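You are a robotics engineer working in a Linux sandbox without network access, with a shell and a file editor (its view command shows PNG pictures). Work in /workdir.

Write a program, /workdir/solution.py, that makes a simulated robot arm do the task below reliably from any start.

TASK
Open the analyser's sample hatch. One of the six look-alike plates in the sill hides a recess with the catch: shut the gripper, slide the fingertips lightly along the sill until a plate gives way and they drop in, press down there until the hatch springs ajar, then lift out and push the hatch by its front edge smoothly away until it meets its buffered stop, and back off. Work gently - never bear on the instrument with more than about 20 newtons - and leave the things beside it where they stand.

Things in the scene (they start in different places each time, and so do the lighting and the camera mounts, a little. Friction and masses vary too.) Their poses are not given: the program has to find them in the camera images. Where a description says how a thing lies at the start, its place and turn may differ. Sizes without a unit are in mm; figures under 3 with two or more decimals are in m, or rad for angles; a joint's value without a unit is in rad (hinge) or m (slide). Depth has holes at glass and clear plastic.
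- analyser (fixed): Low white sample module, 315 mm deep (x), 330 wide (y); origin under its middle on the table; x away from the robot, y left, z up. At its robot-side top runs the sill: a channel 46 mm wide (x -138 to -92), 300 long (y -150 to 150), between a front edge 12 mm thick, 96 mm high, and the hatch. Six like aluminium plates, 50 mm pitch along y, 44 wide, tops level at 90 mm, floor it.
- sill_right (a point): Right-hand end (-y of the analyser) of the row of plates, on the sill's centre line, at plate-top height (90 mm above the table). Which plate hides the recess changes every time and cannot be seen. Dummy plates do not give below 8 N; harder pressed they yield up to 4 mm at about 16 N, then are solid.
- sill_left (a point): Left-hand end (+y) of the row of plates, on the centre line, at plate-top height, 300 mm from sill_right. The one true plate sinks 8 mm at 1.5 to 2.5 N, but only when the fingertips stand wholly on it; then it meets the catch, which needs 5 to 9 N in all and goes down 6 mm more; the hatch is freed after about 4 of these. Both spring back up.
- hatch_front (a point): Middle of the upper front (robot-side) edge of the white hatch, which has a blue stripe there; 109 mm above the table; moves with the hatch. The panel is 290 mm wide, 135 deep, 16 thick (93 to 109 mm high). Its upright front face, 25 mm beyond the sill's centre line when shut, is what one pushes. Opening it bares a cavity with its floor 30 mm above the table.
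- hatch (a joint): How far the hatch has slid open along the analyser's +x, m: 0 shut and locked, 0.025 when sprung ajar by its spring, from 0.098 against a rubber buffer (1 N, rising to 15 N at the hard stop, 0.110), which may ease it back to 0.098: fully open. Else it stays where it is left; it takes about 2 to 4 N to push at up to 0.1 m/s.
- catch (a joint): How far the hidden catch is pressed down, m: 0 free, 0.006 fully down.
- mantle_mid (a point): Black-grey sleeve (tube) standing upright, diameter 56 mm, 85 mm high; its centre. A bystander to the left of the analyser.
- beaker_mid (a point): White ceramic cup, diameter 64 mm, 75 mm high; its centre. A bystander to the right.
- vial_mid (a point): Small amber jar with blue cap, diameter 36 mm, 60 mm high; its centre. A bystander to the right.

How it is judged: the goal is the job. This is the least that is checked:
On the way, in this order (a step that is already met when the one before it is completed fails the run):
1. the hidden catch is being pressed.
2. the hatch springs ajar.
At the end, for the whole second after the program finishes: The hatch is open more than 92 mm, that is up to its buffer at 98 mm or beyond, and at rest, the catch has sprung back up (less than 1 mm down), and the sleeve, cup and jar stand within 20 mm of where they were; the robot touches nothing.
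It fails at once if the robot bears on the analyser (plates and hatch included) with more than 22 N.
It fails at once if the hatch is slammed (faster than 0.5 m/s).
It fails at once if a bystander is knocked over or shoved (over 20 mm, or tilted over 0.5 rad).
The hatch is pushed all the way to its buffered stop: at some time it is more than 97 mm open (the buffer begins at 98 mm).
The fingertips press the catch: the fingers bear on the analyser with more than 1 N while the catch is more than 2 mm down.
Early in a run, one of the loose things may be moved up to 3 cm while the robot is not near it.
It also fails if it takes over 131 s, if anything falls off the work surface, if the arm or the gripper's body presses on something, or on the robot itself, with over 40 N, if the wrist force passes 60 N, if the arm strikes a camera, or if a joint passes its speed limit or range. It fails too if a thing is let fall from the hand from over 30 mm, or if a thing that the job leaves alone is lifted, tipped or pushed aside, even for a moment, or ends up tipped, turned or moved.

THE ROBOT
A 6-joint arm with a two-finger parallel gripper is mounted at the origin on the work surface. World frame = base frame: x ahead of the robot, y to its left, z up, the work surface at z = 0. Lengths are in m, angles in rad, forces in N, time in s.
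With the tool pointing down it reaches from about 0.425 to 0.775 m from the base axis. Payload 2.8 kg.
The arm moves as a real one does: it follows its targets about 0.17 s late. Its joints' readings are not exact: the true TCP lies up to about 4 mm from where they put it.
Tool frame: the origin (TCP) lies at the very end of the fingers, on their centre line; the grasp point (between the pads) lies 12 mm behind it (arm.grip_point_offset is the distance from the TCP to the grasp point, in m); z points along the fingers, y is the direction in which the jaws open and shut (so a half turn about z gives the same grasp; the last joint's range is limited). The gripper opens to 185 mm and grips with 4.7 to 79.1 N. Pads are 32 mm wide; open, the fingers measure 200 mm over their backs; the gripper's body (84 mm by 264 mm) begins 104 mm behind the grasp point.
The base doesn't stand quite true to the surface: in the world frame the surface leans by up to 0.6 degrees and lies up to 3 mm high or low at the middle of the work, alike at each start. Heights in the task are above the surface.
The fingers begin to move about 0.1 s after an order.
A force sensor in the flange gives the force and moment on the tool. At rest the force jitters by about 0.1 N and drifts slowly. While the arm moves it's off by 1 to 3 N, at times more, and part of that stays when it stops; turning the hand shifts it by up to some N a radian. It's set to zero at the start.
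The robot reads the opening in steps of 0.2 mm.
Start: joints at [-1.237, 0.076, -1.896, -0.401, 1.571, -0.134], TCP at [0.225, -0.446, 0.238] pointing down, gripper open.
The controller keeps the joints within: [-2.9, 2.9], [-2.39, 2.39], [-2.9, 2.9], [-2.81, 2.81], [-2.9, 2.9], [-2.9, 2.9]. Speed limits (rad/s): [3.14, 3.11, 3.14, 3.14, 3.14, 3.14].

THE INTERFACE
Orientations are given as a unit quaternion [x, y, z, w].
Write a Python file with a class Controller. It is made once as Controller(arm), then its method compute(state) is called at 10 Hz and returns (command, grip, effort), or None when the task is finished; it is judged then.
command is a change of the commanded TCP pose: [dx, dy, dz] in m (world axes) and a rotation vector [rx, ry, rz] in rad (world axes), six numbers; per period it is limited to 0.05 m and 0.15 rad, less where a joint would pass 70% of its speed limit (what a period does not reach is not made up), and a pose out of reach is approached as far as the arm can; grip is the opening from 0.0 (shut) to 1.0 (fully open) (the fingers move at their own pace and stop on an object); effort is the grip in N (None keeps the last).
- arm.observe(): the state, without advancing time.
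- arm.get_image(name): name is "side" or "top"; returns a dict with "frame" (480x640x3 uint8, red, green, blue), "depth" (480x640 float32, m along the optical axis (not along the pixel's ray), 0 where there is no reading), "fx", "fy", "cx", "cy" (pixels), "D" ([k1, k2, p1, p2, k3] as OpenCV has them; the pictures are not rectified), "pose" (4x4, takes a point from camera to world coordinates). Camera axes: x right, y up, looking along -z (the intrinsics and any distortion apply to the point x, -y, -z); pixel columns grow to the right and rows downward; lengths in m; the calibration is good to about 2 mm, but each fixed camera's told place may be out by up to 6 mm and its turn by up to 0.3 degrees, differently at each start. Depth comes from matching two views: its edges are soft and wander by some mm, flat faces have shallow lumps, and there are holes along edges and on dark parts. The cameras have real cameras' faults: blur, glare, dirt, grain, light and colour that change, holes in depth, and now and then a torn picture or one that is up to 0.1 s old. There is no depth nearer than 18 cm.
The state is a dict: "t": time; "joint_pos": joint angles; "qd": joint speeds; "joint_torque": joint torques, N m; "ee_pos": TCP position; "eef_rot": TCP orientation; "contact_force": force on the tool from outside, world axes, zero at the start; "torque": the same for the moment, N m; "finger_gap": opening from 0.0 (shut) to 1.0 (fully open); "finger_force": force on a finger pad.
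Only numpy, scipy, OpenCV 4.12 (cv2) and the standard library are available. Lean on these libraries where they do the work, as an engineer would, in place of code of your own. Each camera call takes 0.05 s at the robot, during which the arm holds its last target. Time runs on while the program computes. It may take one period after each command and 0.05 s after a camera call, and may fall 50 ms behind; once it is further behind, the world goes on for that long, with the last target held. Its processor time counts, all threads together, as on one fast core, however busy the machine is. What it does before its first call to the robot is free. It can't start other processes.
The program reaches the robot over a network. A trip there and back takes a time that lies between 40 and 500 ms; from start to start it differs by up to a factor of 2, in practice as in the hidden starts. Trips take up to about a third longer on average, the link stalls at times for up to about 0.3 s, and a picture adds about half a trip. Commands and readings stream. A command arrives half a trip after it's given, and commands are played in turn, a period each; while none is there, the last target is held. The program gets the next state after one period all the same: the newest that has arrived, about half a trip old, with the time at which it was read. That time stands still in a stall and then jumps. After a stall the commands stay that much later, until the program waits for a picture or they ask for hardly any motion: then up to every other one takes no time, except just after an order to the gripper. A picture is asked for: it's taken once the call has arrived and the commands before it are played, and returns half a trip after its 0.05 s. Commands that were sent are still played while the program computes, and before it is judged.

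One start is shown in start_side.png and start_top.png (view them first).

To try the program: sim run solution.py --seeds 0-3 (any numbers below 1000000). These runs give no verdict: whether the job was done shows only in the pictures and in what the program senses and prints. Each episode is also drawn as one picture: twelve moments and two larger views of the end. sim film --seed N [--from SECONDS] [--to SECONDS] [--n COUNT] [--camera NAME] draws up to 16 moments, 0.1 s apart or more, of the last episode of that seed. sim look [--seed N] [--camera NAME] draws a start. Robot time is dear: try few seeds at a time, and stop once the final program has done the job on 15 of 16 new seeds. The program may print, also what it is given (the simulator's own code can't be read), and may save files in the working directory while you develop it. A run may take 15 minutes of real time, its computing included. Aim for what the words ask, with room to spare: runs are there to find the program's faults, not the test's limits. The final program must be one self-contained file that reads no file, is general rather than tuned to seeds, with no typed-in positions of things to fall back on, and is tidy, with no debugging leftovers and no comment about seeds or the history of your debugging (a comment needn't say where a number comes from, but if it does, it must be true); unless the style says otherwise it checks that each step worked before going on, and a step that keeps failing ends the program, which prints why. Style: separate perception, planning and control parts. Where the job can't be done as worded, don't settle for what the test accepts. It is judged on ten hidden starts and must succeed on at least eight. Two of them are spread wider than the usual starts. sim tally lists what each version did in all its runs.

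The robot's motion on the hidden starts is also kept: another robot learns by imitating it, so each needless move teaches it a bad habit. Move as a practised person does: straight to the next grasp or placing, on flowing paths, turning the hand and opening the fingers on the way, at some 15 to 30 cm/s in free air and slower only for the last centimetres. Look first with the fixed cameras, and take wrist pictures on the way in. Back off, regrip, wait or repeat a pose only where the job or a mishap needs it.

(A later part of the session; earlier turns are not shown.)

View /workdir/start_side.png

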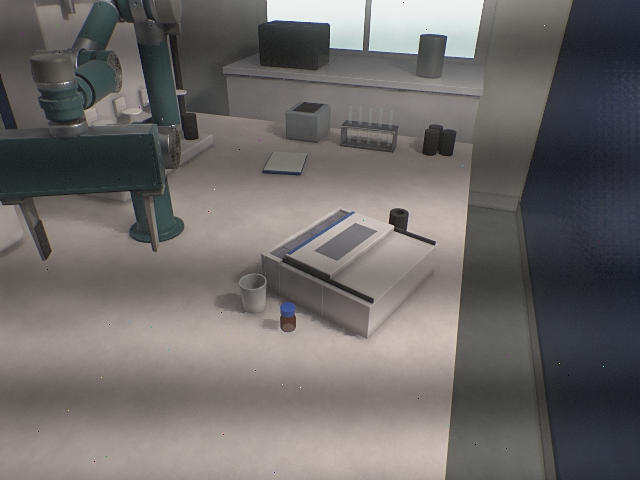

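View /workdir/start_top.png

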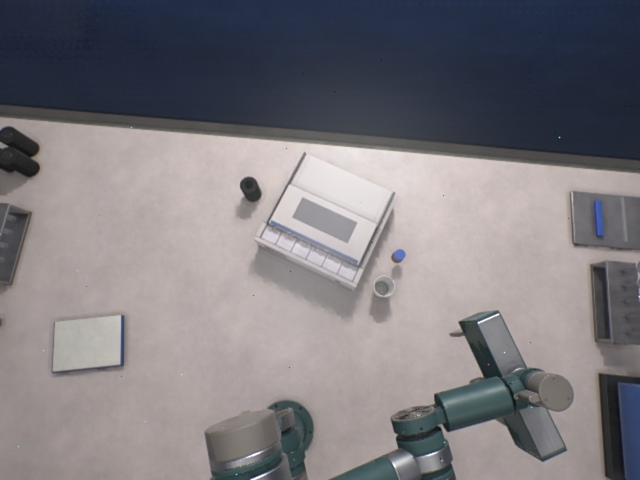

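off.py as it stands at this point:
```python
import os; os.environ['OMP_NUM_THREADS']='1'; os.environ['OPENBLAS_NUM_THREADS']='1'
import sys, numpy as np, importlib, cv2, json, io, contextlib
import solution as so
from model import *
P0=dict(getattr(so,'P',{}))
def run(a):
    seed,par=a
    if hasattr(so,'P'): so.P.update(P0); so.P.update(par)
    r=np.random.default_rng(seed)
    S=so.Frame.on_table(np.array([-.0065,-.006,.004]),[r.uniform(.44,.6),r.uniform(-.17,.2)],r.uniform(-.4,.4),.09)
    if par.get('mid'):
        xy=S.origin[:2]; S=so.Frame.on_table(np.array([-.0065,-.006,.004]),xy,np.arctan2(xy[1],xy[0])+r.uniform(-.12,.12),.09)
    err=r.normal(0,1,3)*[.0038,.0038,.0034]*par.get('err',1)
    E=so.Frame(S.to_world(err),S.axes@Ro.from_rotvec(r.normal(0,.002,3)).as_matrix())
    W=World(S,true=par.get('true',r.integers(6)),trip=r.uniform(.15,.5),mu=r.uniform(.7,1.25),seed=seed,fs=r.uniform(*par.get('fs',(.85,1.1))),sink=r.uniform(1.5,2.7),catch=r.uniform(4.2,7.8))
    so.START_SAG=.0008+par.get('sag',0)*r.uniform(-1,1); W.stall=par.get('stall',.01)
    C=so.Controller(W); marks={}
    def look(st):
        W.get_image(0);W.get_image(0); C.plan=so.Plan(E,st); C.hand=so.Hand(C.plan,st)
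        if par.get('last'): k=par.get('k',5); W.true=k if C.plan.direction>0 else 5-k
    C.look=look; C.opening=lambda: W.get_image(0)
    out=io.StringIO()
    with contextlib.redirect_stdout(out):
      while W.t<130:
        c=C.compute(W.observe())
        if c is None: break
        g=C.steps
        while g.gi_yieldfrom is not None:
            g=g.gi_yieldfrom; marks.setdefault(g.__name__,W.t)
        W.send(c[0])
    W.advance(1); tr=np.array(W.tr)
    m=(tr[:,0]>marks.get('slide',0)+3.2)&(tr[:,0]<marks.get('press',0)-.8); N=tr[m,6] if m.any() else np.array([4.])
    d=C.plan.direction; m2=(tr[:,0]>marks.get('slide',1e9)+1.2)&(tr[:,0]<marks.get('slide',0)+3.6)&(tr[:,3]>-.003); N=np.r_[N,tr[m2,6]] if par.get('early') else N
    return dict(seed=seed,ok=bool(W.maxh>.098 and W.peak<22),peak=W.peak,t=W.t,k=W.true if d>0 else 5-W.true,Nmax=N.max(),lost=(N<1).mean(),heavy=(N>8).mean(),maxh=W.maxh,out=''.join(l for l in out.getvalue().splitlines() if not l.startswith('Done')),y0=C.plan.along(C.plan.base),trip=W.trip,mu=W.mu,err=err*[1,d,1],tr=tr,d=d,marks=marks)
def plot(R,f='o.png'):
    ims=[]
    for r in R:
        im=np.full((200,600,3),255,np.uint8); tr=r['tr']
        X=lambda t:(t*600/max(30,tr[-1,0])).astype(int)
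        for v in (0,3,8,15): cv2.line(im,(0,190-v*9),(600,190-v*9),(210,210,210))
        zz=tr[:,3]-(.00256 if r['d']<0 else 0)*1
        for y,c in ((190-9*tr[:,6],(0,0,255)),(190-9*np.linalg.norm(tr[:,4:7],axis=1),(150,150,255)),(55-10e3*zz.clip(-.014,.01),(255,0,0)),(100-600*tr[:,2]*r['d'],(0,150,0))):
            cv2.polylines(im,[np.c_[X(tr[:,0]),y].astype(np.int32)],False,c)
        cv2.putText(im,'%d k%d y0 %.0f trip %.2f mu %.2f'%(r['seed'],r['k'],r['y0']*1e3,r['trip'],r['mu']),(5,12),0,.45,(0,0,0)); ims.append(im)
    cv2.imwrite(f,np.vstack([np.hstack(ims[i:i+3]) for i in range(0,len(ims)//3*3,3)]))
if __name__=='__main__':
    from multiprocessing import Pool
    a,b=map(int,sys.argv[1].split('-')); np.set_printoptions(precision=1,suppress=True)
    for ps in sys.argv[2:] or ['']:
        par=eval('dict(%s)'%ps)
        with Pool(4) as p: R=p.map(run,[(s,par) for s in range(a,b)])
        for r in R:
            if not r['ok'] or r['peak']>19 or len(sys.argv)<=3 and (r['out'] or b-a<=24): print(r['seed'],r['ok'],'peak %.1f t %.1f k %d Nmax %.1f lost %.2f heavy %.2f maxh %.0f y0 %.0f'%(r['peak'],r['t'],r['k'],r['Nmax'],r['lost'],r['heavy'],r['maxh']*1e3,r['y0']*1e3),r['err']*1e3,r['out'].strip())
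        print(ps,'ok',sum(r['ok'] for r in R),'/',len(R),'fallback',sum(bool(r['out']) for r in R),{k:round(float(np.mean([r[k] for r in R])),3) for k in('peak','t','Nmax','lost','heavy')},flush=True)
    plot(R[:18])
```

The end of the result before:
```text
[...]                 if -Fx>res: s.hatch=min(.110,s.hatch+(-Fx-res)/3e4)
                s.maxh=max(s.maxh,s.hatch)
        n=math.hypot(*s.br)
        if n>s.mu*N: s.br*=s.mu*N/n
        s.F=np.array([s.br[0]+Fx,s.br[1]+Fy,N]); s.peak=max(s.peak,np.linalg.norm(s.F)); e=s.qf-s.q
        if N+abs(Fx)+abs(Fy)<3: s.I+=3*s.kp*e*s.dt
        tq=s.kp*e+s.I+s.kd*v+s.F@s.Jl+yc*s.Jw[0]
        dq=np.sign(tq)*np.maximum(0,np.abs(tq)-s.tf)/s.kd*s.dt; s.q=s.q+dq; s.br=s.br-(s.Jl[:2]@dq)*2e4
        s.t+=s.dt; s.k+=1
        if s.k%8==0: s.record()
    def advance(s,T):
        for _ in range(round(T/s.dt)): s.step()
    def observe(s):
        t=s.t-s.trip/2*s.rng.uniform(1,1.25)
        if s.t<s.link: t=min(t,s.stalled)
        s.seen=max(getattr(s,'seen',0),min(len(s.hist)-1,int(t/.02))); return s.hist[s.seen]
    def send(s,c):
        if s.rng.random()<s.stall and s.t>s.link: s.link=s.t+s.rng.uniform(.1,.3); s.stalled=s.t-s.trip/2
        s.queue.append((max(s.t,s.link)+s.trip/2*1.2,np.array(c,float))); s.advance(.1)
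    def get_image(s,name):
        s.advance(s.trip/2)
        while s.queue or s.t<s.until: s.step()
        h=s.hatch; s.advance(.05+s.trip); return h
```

```bash
cd /workdir && sed -i 's/\[r.uniform(.44,.6),r.uniform(-.17,.2)\]/[r.uniform(*par.get("xr",(.44,.6))),r.uniform(*par.get("yr",(-.17,.2)))]/' off.py && time python3 off.py 0-36 'mid=1,last=1,k=3,early=1,xr=(.39,.44),yr=(-.05,.05)' && cat logw.py pl.py && ls data | tail -30
```

View /workdir/pics/film_44_1003.png

```text
6 True peak 14.6 t 38.2 k 3 Nmax 8.5 lost 0.45 heavy 0.20 maxh 107 y0 10 [-4.8  0.5  3.4] The hatch is not free yet; trying the plates one by one.
24 True peak 13.9 t 38.5 k 3 Nmax 9.4 lost 0.48 heavy 0.36 maxh 106 y0 1 [-1.3 -0.9  2. ] The hatch is not free yet; trying the plates one by one.
32 True peak 14.4 t 35.2 k 3 Nmax 9.2 lost 0.51 heavy 0.36 maxh 106 y0 10 [-2.5  7.   5.7] The hatch is not free yet; trying the plates one by one.
mid=1,last=1,k=3,early=1,xr=(.39,.44),yr=(-.05,.05) ok 36 / 36 fallback 3 {'peak': 14.056, 't': 28.69, 'Nmax': 6.142, 'lost': 0.198, 'heavy': 0.026}

import pickle as _pk
_Base=Controller
class _Arm:
    def __init__(s,a): s.a=a; s.ims=[]
    def get_image(s,n): im=s.a.get_image(n); s.ims.append((n,im)); return im
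class Controller(_Base):
    def __init__(s,arm): super().__init__(_Arm(arm)); s.log=[]
    def opening(s):
        o=super().opening(); print('opening',o,'pictures so far',len(s.arm.ims)); return o
    def compute(s,st):
        c=super().compute(st); tag=''
        g=s.steps
        while g is not None and g.gi_yieldfrom is not None:
            g=g.gi_yieldfrom; tag=g.__name__ if g.__name__!='follow' else tag+'*'
        if s.hand: s.log.append((tag,st['t'],s.hand.target.copy(),s.hand.place.copy(),s.hand.force.copy(),s.surface,st['joint_pos'],st['joint_torque'],st['torque']@s.plan.sill.axes))
        if c is None:
            n='data/run_%d_%d.pkl'%tuple(s.plan.sill.origin[:2]*1e3); print(n,'dir',s.plan.direction,'y0 %.0f surface %.1f'%(1e3*s.plan.along(s.plan.base),1e3*s.surface),s.dummies)
            _pk.dump(dict(log=s.log,ims=s.arm.ims,d=s.plan.direction),open(n,'wb'))
        return c
import pickle,numpy as np,sys,cv2
np.set_printoptions(precision=2,suppress=True,linewidth=200,floatmode='fixed')
if sys.argv[1]=='t':
    L=pickle.load(open(sys.argv[2],'rb'))['log']
    for r in L:
        if float(sys.argv[3])<=r[1]<=float(sys.argv[4]): print('%-10s %6.2f'%r[:2],r[2]*1e3,r[3]*1e3,r[4],'%.2f'%(1e3*(r[5] or 0)))
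else:
    ims=[]
    for f in sys.argv[1:]:
        D=pickle.load(open(f,'rb')); L=D['log']; im=np.full((300,900,3),255,np.uint8)
        t=np.array([r[1] for r in L]); c,p,F=(np.array([r[k] for r in L]) for k in (2,3,4)); zs=[r[5] for r in L if r[5] is not None][0]
        X=t*900/max(36,t[-1])
        for v in (0,3,8,15,20): cv2.line(im,(0,290-v*12),(900,290-v*12),(210,210,210))
        for v in range(0,40,5): cv2.putText(im,str(v),(int(v*900/max(36,t[-1])),299),0,.35,(0,0,0))
        for y,col in ((290-12*F[:,2],(0,0,255)),(290-12*np.linalg.norm(F,axis=1),(150,150,255)),(80-15e3*(c[:,2]-zs).clip(-.016,.01),(255,200,100)),(80-15e3*(p[:,2]-zs).clip(-.016,.01),(255,0,0)),(150-900*p[:,1]*D['d'],(0,150,0))):
            cv2.polylines(im,[np.c_[X,y].astype(np.int32)],False,col)
        cv2.putText(im,f,(5,12),0,.45,(0,0,0)); ims.append(im)
    if len(ims)%2: ims.append(im*0+255)
    cv2.imwrite('o.png',np.vstack([np.hstack(ims[i:i+2]) for i in range(0,len(ims),2)]))
cap_0.pkl
cap_1.pkl
cap_2.pkl
cap_289825.pkl
cap_293392.pkl
cap_298749.pkl
cap_299173.pkl
cap_3.pkl
cap_302117.pkl
cap_302542.pkl
cap_310152.pkl
cap_322130.pkl
cap_322860.pkl
cap_326817.pkl
cap_328657.pkl
cap_329431.pkl
exp.pkl
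exp0.pkl
exp1.pkl
exp_516.pkl
old
run_419_-64.pkl

real	0m11.858s
user	0m41.750s
sys	0m0.394s
```

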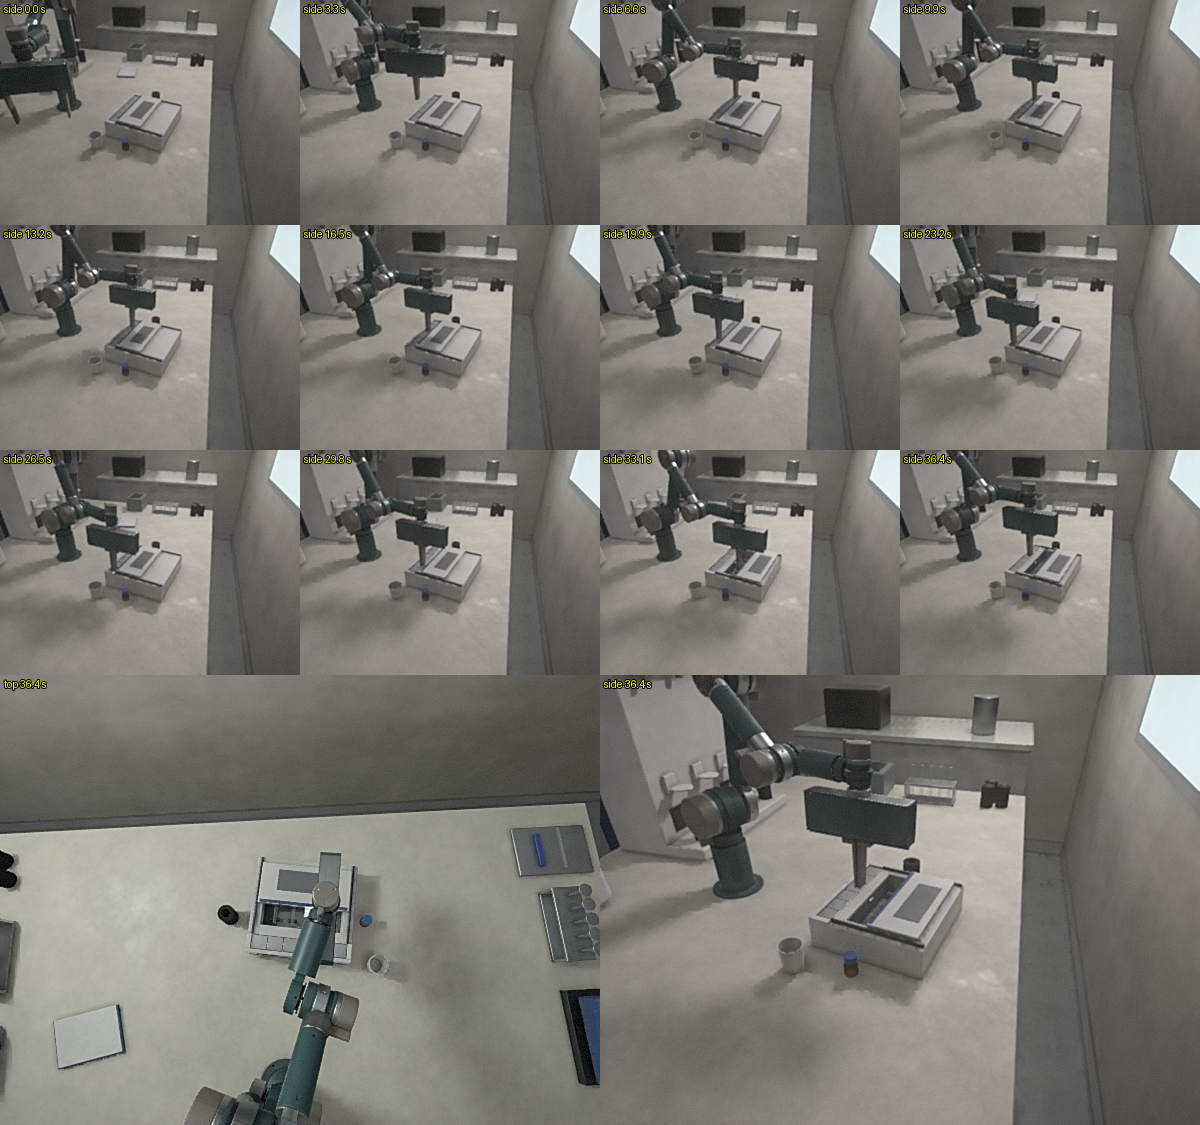

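```bash
cd /workdir && cat dbg.py && python3 dbg.py 24 6 12 'mid=1,last=1,k=3,early=1,xr=(.39,.44),yr=(-.05,.05)' | head -80
```

View /workdir/o.png

```text
import sys,off,numpy as np
np.set_printoptions(precision=2,suppress=True,linewidth=200,floatmode='fixed')
so=off.so; old=so.Controller.compute
def comp(s,st):
    c=old(s,st); g=s.steps; tag=''
    while g.gi_yieldfrom is not None: g=g.gi_yieldfrom; tag=g.__name__
    if float(sys.argv[2])<st['t']<float(sys.argv[3]): print(tag,'%.2f'%st['t'],s.hand.target*1e3,s.hand.place*1e3,s.hand.force,'%.2f'%(1e3*(s.surface or 0)),file=sys.stderr)
    return c
so.Controller.compute=comp
r=off.run((int(sys.argv[1]),eval('dict(%s)'%''.join(sys.argv[4:])))); print(r['err']*1e3,r['peak'],r['marks'])
[-1.29 -0.87  2.03] 13.930954574018518 {'approach': 1.5399999999999783, 'release_hatch': 3.7399999999999314, 'touch_down': 3.7399999999999314, 'slide': 8.240000000000503, 'follow': 11.939999999999767, 'catch_up': 12.539999999999647, 'press': 13.439999999999468, 'open_hatch': 29.97750000000611, 'push': 29.97750000000611}
touch_down 6.06 [   2.27 -138.00    1.80] [   2.42 -138.32    4.80] [ 0.16 -0.29  0.15] 0.00
touch_down 6.16 [   2.27 -138.00    1.33] [   2.43 -138.31    4.33] [-0.06 -0.09  0.58] 0.00
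touch_down 6.26 [   2.27 -138.00    0.84] [   2.43 -138.31    3.84] [ 0.17 -0.08  0.16] 0.00
touch_down 6.38 [   2.27 -138.00    0.38] [   2.43 -138.30    3.38] [-0.32 -0.06  0.30] 0.00
touch_down 6.44 [   2.27 -138.00    0.19] [   2.43 -138.30    3.19] [-0.14 -0.32  0.35] 0.00
touch_down 6.54 [   2.27 -138.00   -0.07] [   2.43 -138.30    2.93] [-0.03 -0.04  0.40] 0.00
touch_down 6.64 [   2.27 -138.00   -0.40] [   2.43 -138.29    2.60] [ 0.01 -0.05  0.02] 0.00
touch_down 6.74 [   2.27 -138.00   -0.80] [   2.43 -138.29    2.20] [-0.07  0.18  0.20] 0.00
touch_down 6.86 [   2.27 -138.00   -1.30] [   2.43 -138.28    1.67] [-0.21  0.06  0.18] 0.00
touch_down 6.98 [   2.27 -138.00   -1.80] [   2.44 -138.28    1.11] [-0.24  0.23  0.31] 0.00
touch_down 7.04 [   2.27 -138.00   -2.17] [   2.44 -138.27    0.83] [-0.14  0.11  0.65] 0.00
touch_down 7.16 [   2.27 -138.00   -2.58] [   2.44 -138.27    0.42] [0.17 0.09 0.38] 0.00
touch_down 7.28 [   2.27 -138.00   -2.93] [   2.44 -138.27    0.07] [-0.32  0.12  0.11] 0.00
touch_down 7.34 [   2.27 -138.00   -3.12] [   2.44 -138.26   -0.12] [ 0.48 -0.30  0.19] 0.00
touch_down 7.48 [   2.27 -138.00   -3.62] [   2.44 -138.26   -0.62] [-0.08 -0.06  0.37] 0.00
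touch_down 7.56 [   2.27 -138.00   -3.96] [   2.44 -138.25   -0.96] [-0.15  0.05  0.19] 0.00
touch_down 7.66 [   2.27 -138.00   -4.43] [   2.45 -138.25   -1.43] [-0.04 -0.02  0.16] 0.00
touch_down 7.78 [   2.27 -138.00   -4.93] [   2.45 -138.24   -1.93] [ 0.27 -0.23 -0.02] 0.00
touch_down 7.86 [   2.27 -138.00   -5.26] [   2.45 -138.24   -2.26] [ 0.12 -0.14  0.15] 0.00
slide 7.98 [   2.27 -138.00    1.49] [   2.59 -138.31   -2.51] [-2.50  1.22  5.34] -2.51
slide 8.06 [   2.27 -138.00    1.49] [   2.67 -138.35   -2.59] [-4.53  2.31  8.34] -2.51
slide 8.16 [   2.27 -138.00    1.49] [   2.71 -138.37   -2.85] [-5.11  2.54  9.37] -2.51
slide 8.26 [   2.27 -137.40    1.49] [   2.73 -138.38   -3.19] [-5.48  2.46  9.85] -2.51
slide 8.36 [   2.27 -136.20    1.49] [   2.75 -138.38   -3.57] [-6.15  2.86 10.57] -2.51
slide 8.48 [   2.27 -134.40    1.49] [   2.78 -138.39   -4.07] [-6.55  2.72 11.39] -2.51
slide 8.54 [   2.27 -132.60    1.42] [   2.79 -138.39   -4.27] [-6.61  3.07 11.56] -2.51
slide 8.64 [   2.27 -130.80    1.15] [   2.31 -138.15   -3.51] [ 2.55 -1.68 10.82] -2.51
slide 8.78 [   2.27 -129.00    0.87] [   0.95 -137.44   -2.41] [ 0.86 -0.45  1.18] -2.51
slide 8.84 [   2.27 -127.20    0.59] [   0.43 -137.17   -2.31] [-0.02 -0.14 -0.00] -2.51
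slide 8.98 [   2.27 -125.40    0.31] [   0.54 -137.23   -1.23] [ 0.03 -0.23 -0.17] -2.51
slide 9.06 [   2.27 -123.60    0.03] [   0.87 -136.93   -0.58] [-0.08  0.04 -0.20] -2.51
slide 9.18 [   2.27 -121.80   -0.25] [   1.54 -135.63    0.29] [ 0.16 -0.03 -0.11] -2.51
slide 9.24 [   2.27 -120.00   -0.53] [   1.94 -134.82    0.69] [ 0.13 -0.04 -0.08] -2.51
slide 9.36 [   2.27 -118.20   -0.80] [   2.66 -133.04    1.20] [-0.29  0.00  0.09] -2.51
slide 9.46 [   2.27 -116.40   -1.08] [   3.20 -131.48    1.43] [ 0.07 -0.02 -0.16] -2.51
slide 9.54 [   2.27 -114.60   -1.36] [   3.35 -130.08    1.37] [ 0.22 -0.25  0.12] -2.51
slide 9.64 [   2.27 -112.80   -1.64] [   3.21 -128.17    1.03] [-0.10  0.16  0.03] -2.51
slide 9.74 [   2.27 -111.00   -1.92] [   3.00 -126.24    0.63] [ 0.10  0.03 -0.08] -2.51
slide 9.88 [   2.27 -109.20   -2.20] [   2.77 -123.58    0.10] [-0.00 -0.06  0.22] -2.51
slide 9.96 [   2.27 -107.40   -2.48] [   2.68 -122.09   -0.17] [-0.11 -0.07 -0.07] -2.51
slide 10.04 [   2.27 -105.60   -2.76] [   2.61 -120.61   -0.41] [-0.25  0.03 -0.04] -2.51
slide 10.18 [   2.27 -103.80   -3.03] [   2.55 -118.05   -0.80] [ 0.11 -0.12 -0.05] -2.51
slide 10.18 [   2.27 -102.00   -3.31] [   2.55 -118.05   -0.80] [ 0.09 -0.10 -0.04] -2.51
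slide 10.34 [   2.27 -100.20   -3.31] [   2.53 -115.16   -1.18] [-0.18 -0.13  0.07] -2.51
slide 10.46 [  2.27 -98.40  -3.31] [   2.54 -113.00   -1.44] [-0.00  0.04 -0.21] -2.51
slide 10.54 [  2.27 -96.60  -3.31] [   2.56 -111.57   -1.61] [ 0.14  0.09 -0.04] -2.51
slide 10.66 [  2.27 -94.80  -3.31] [   2.59 -109.42   -1.84] [0.05 0.39 0.13] -2.51
slide 10.76 [  2.27 -93.00  -3.31] [   2.62 -107.70   -2.02] [-0.39 -0.08  0.24] -2.51
slide 10.88 [  2.27 -91.20  -3.31] [   2.63 -106.65   -2.12] [-0.01  0.09  0.03] -2.51
slide 10.98 [  2.27 -89.40  -3.31] [   2.66 -105.59   -2.22] [-0.27  0.25  0.43] -2.51
slide 11.08 [  2.27 -87.60  -3.31] [   2.75 -104.16   -2.31] [-0.09 -0.76  1.07] -2.51
slide 11.18 [  2.27 -85.80  -3.31] [   2.92 -102.65   -2.35] [-0.21 -1.62  2.48] -2.51
slide 11.26 [  2.27 -84.00  -3.18] [   3.07 -101.40   -2.38] [-0.38 -2.97  4.03] -2.38
slide 11.28 [  2.27 -82.20  -3.18] [   3.11 -101.08   -2.38] [-0.38 -2.75  4.32] -2.38
slide 11.28 [  2.27 -80.40  -3.18] [   3.11 -101.08   -2.38] [-0.38 -2.75  4.32] -2.38
slide 11.54 [  2.27 -78.60  -3.14] [  3.61 -96.91  -2.47] [-1.01 -5.94  8.38] -2.38
follow 11.66 [  2.27 -78.60  -1.80] [  3.80 -94.93  -2.54] [-0.49 -6.41  9.53] -2.38
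follow 11.76 [  2.27 -78.62   2.22] [  3.86 -93.21  -2.67] [ 0.17 -6.41  9.55] -2.38
follow 11.84 [  2.27 -82.47   7.22] [  3.89 -91.81  -2.71] [-0.25 -6.85  9.31] -2.38
follow 11.96 [  2.27 -88.83   6.30] [  3.91 -89.70  -2.72] [ 0.04 -6.71  9.37] -2.38
```

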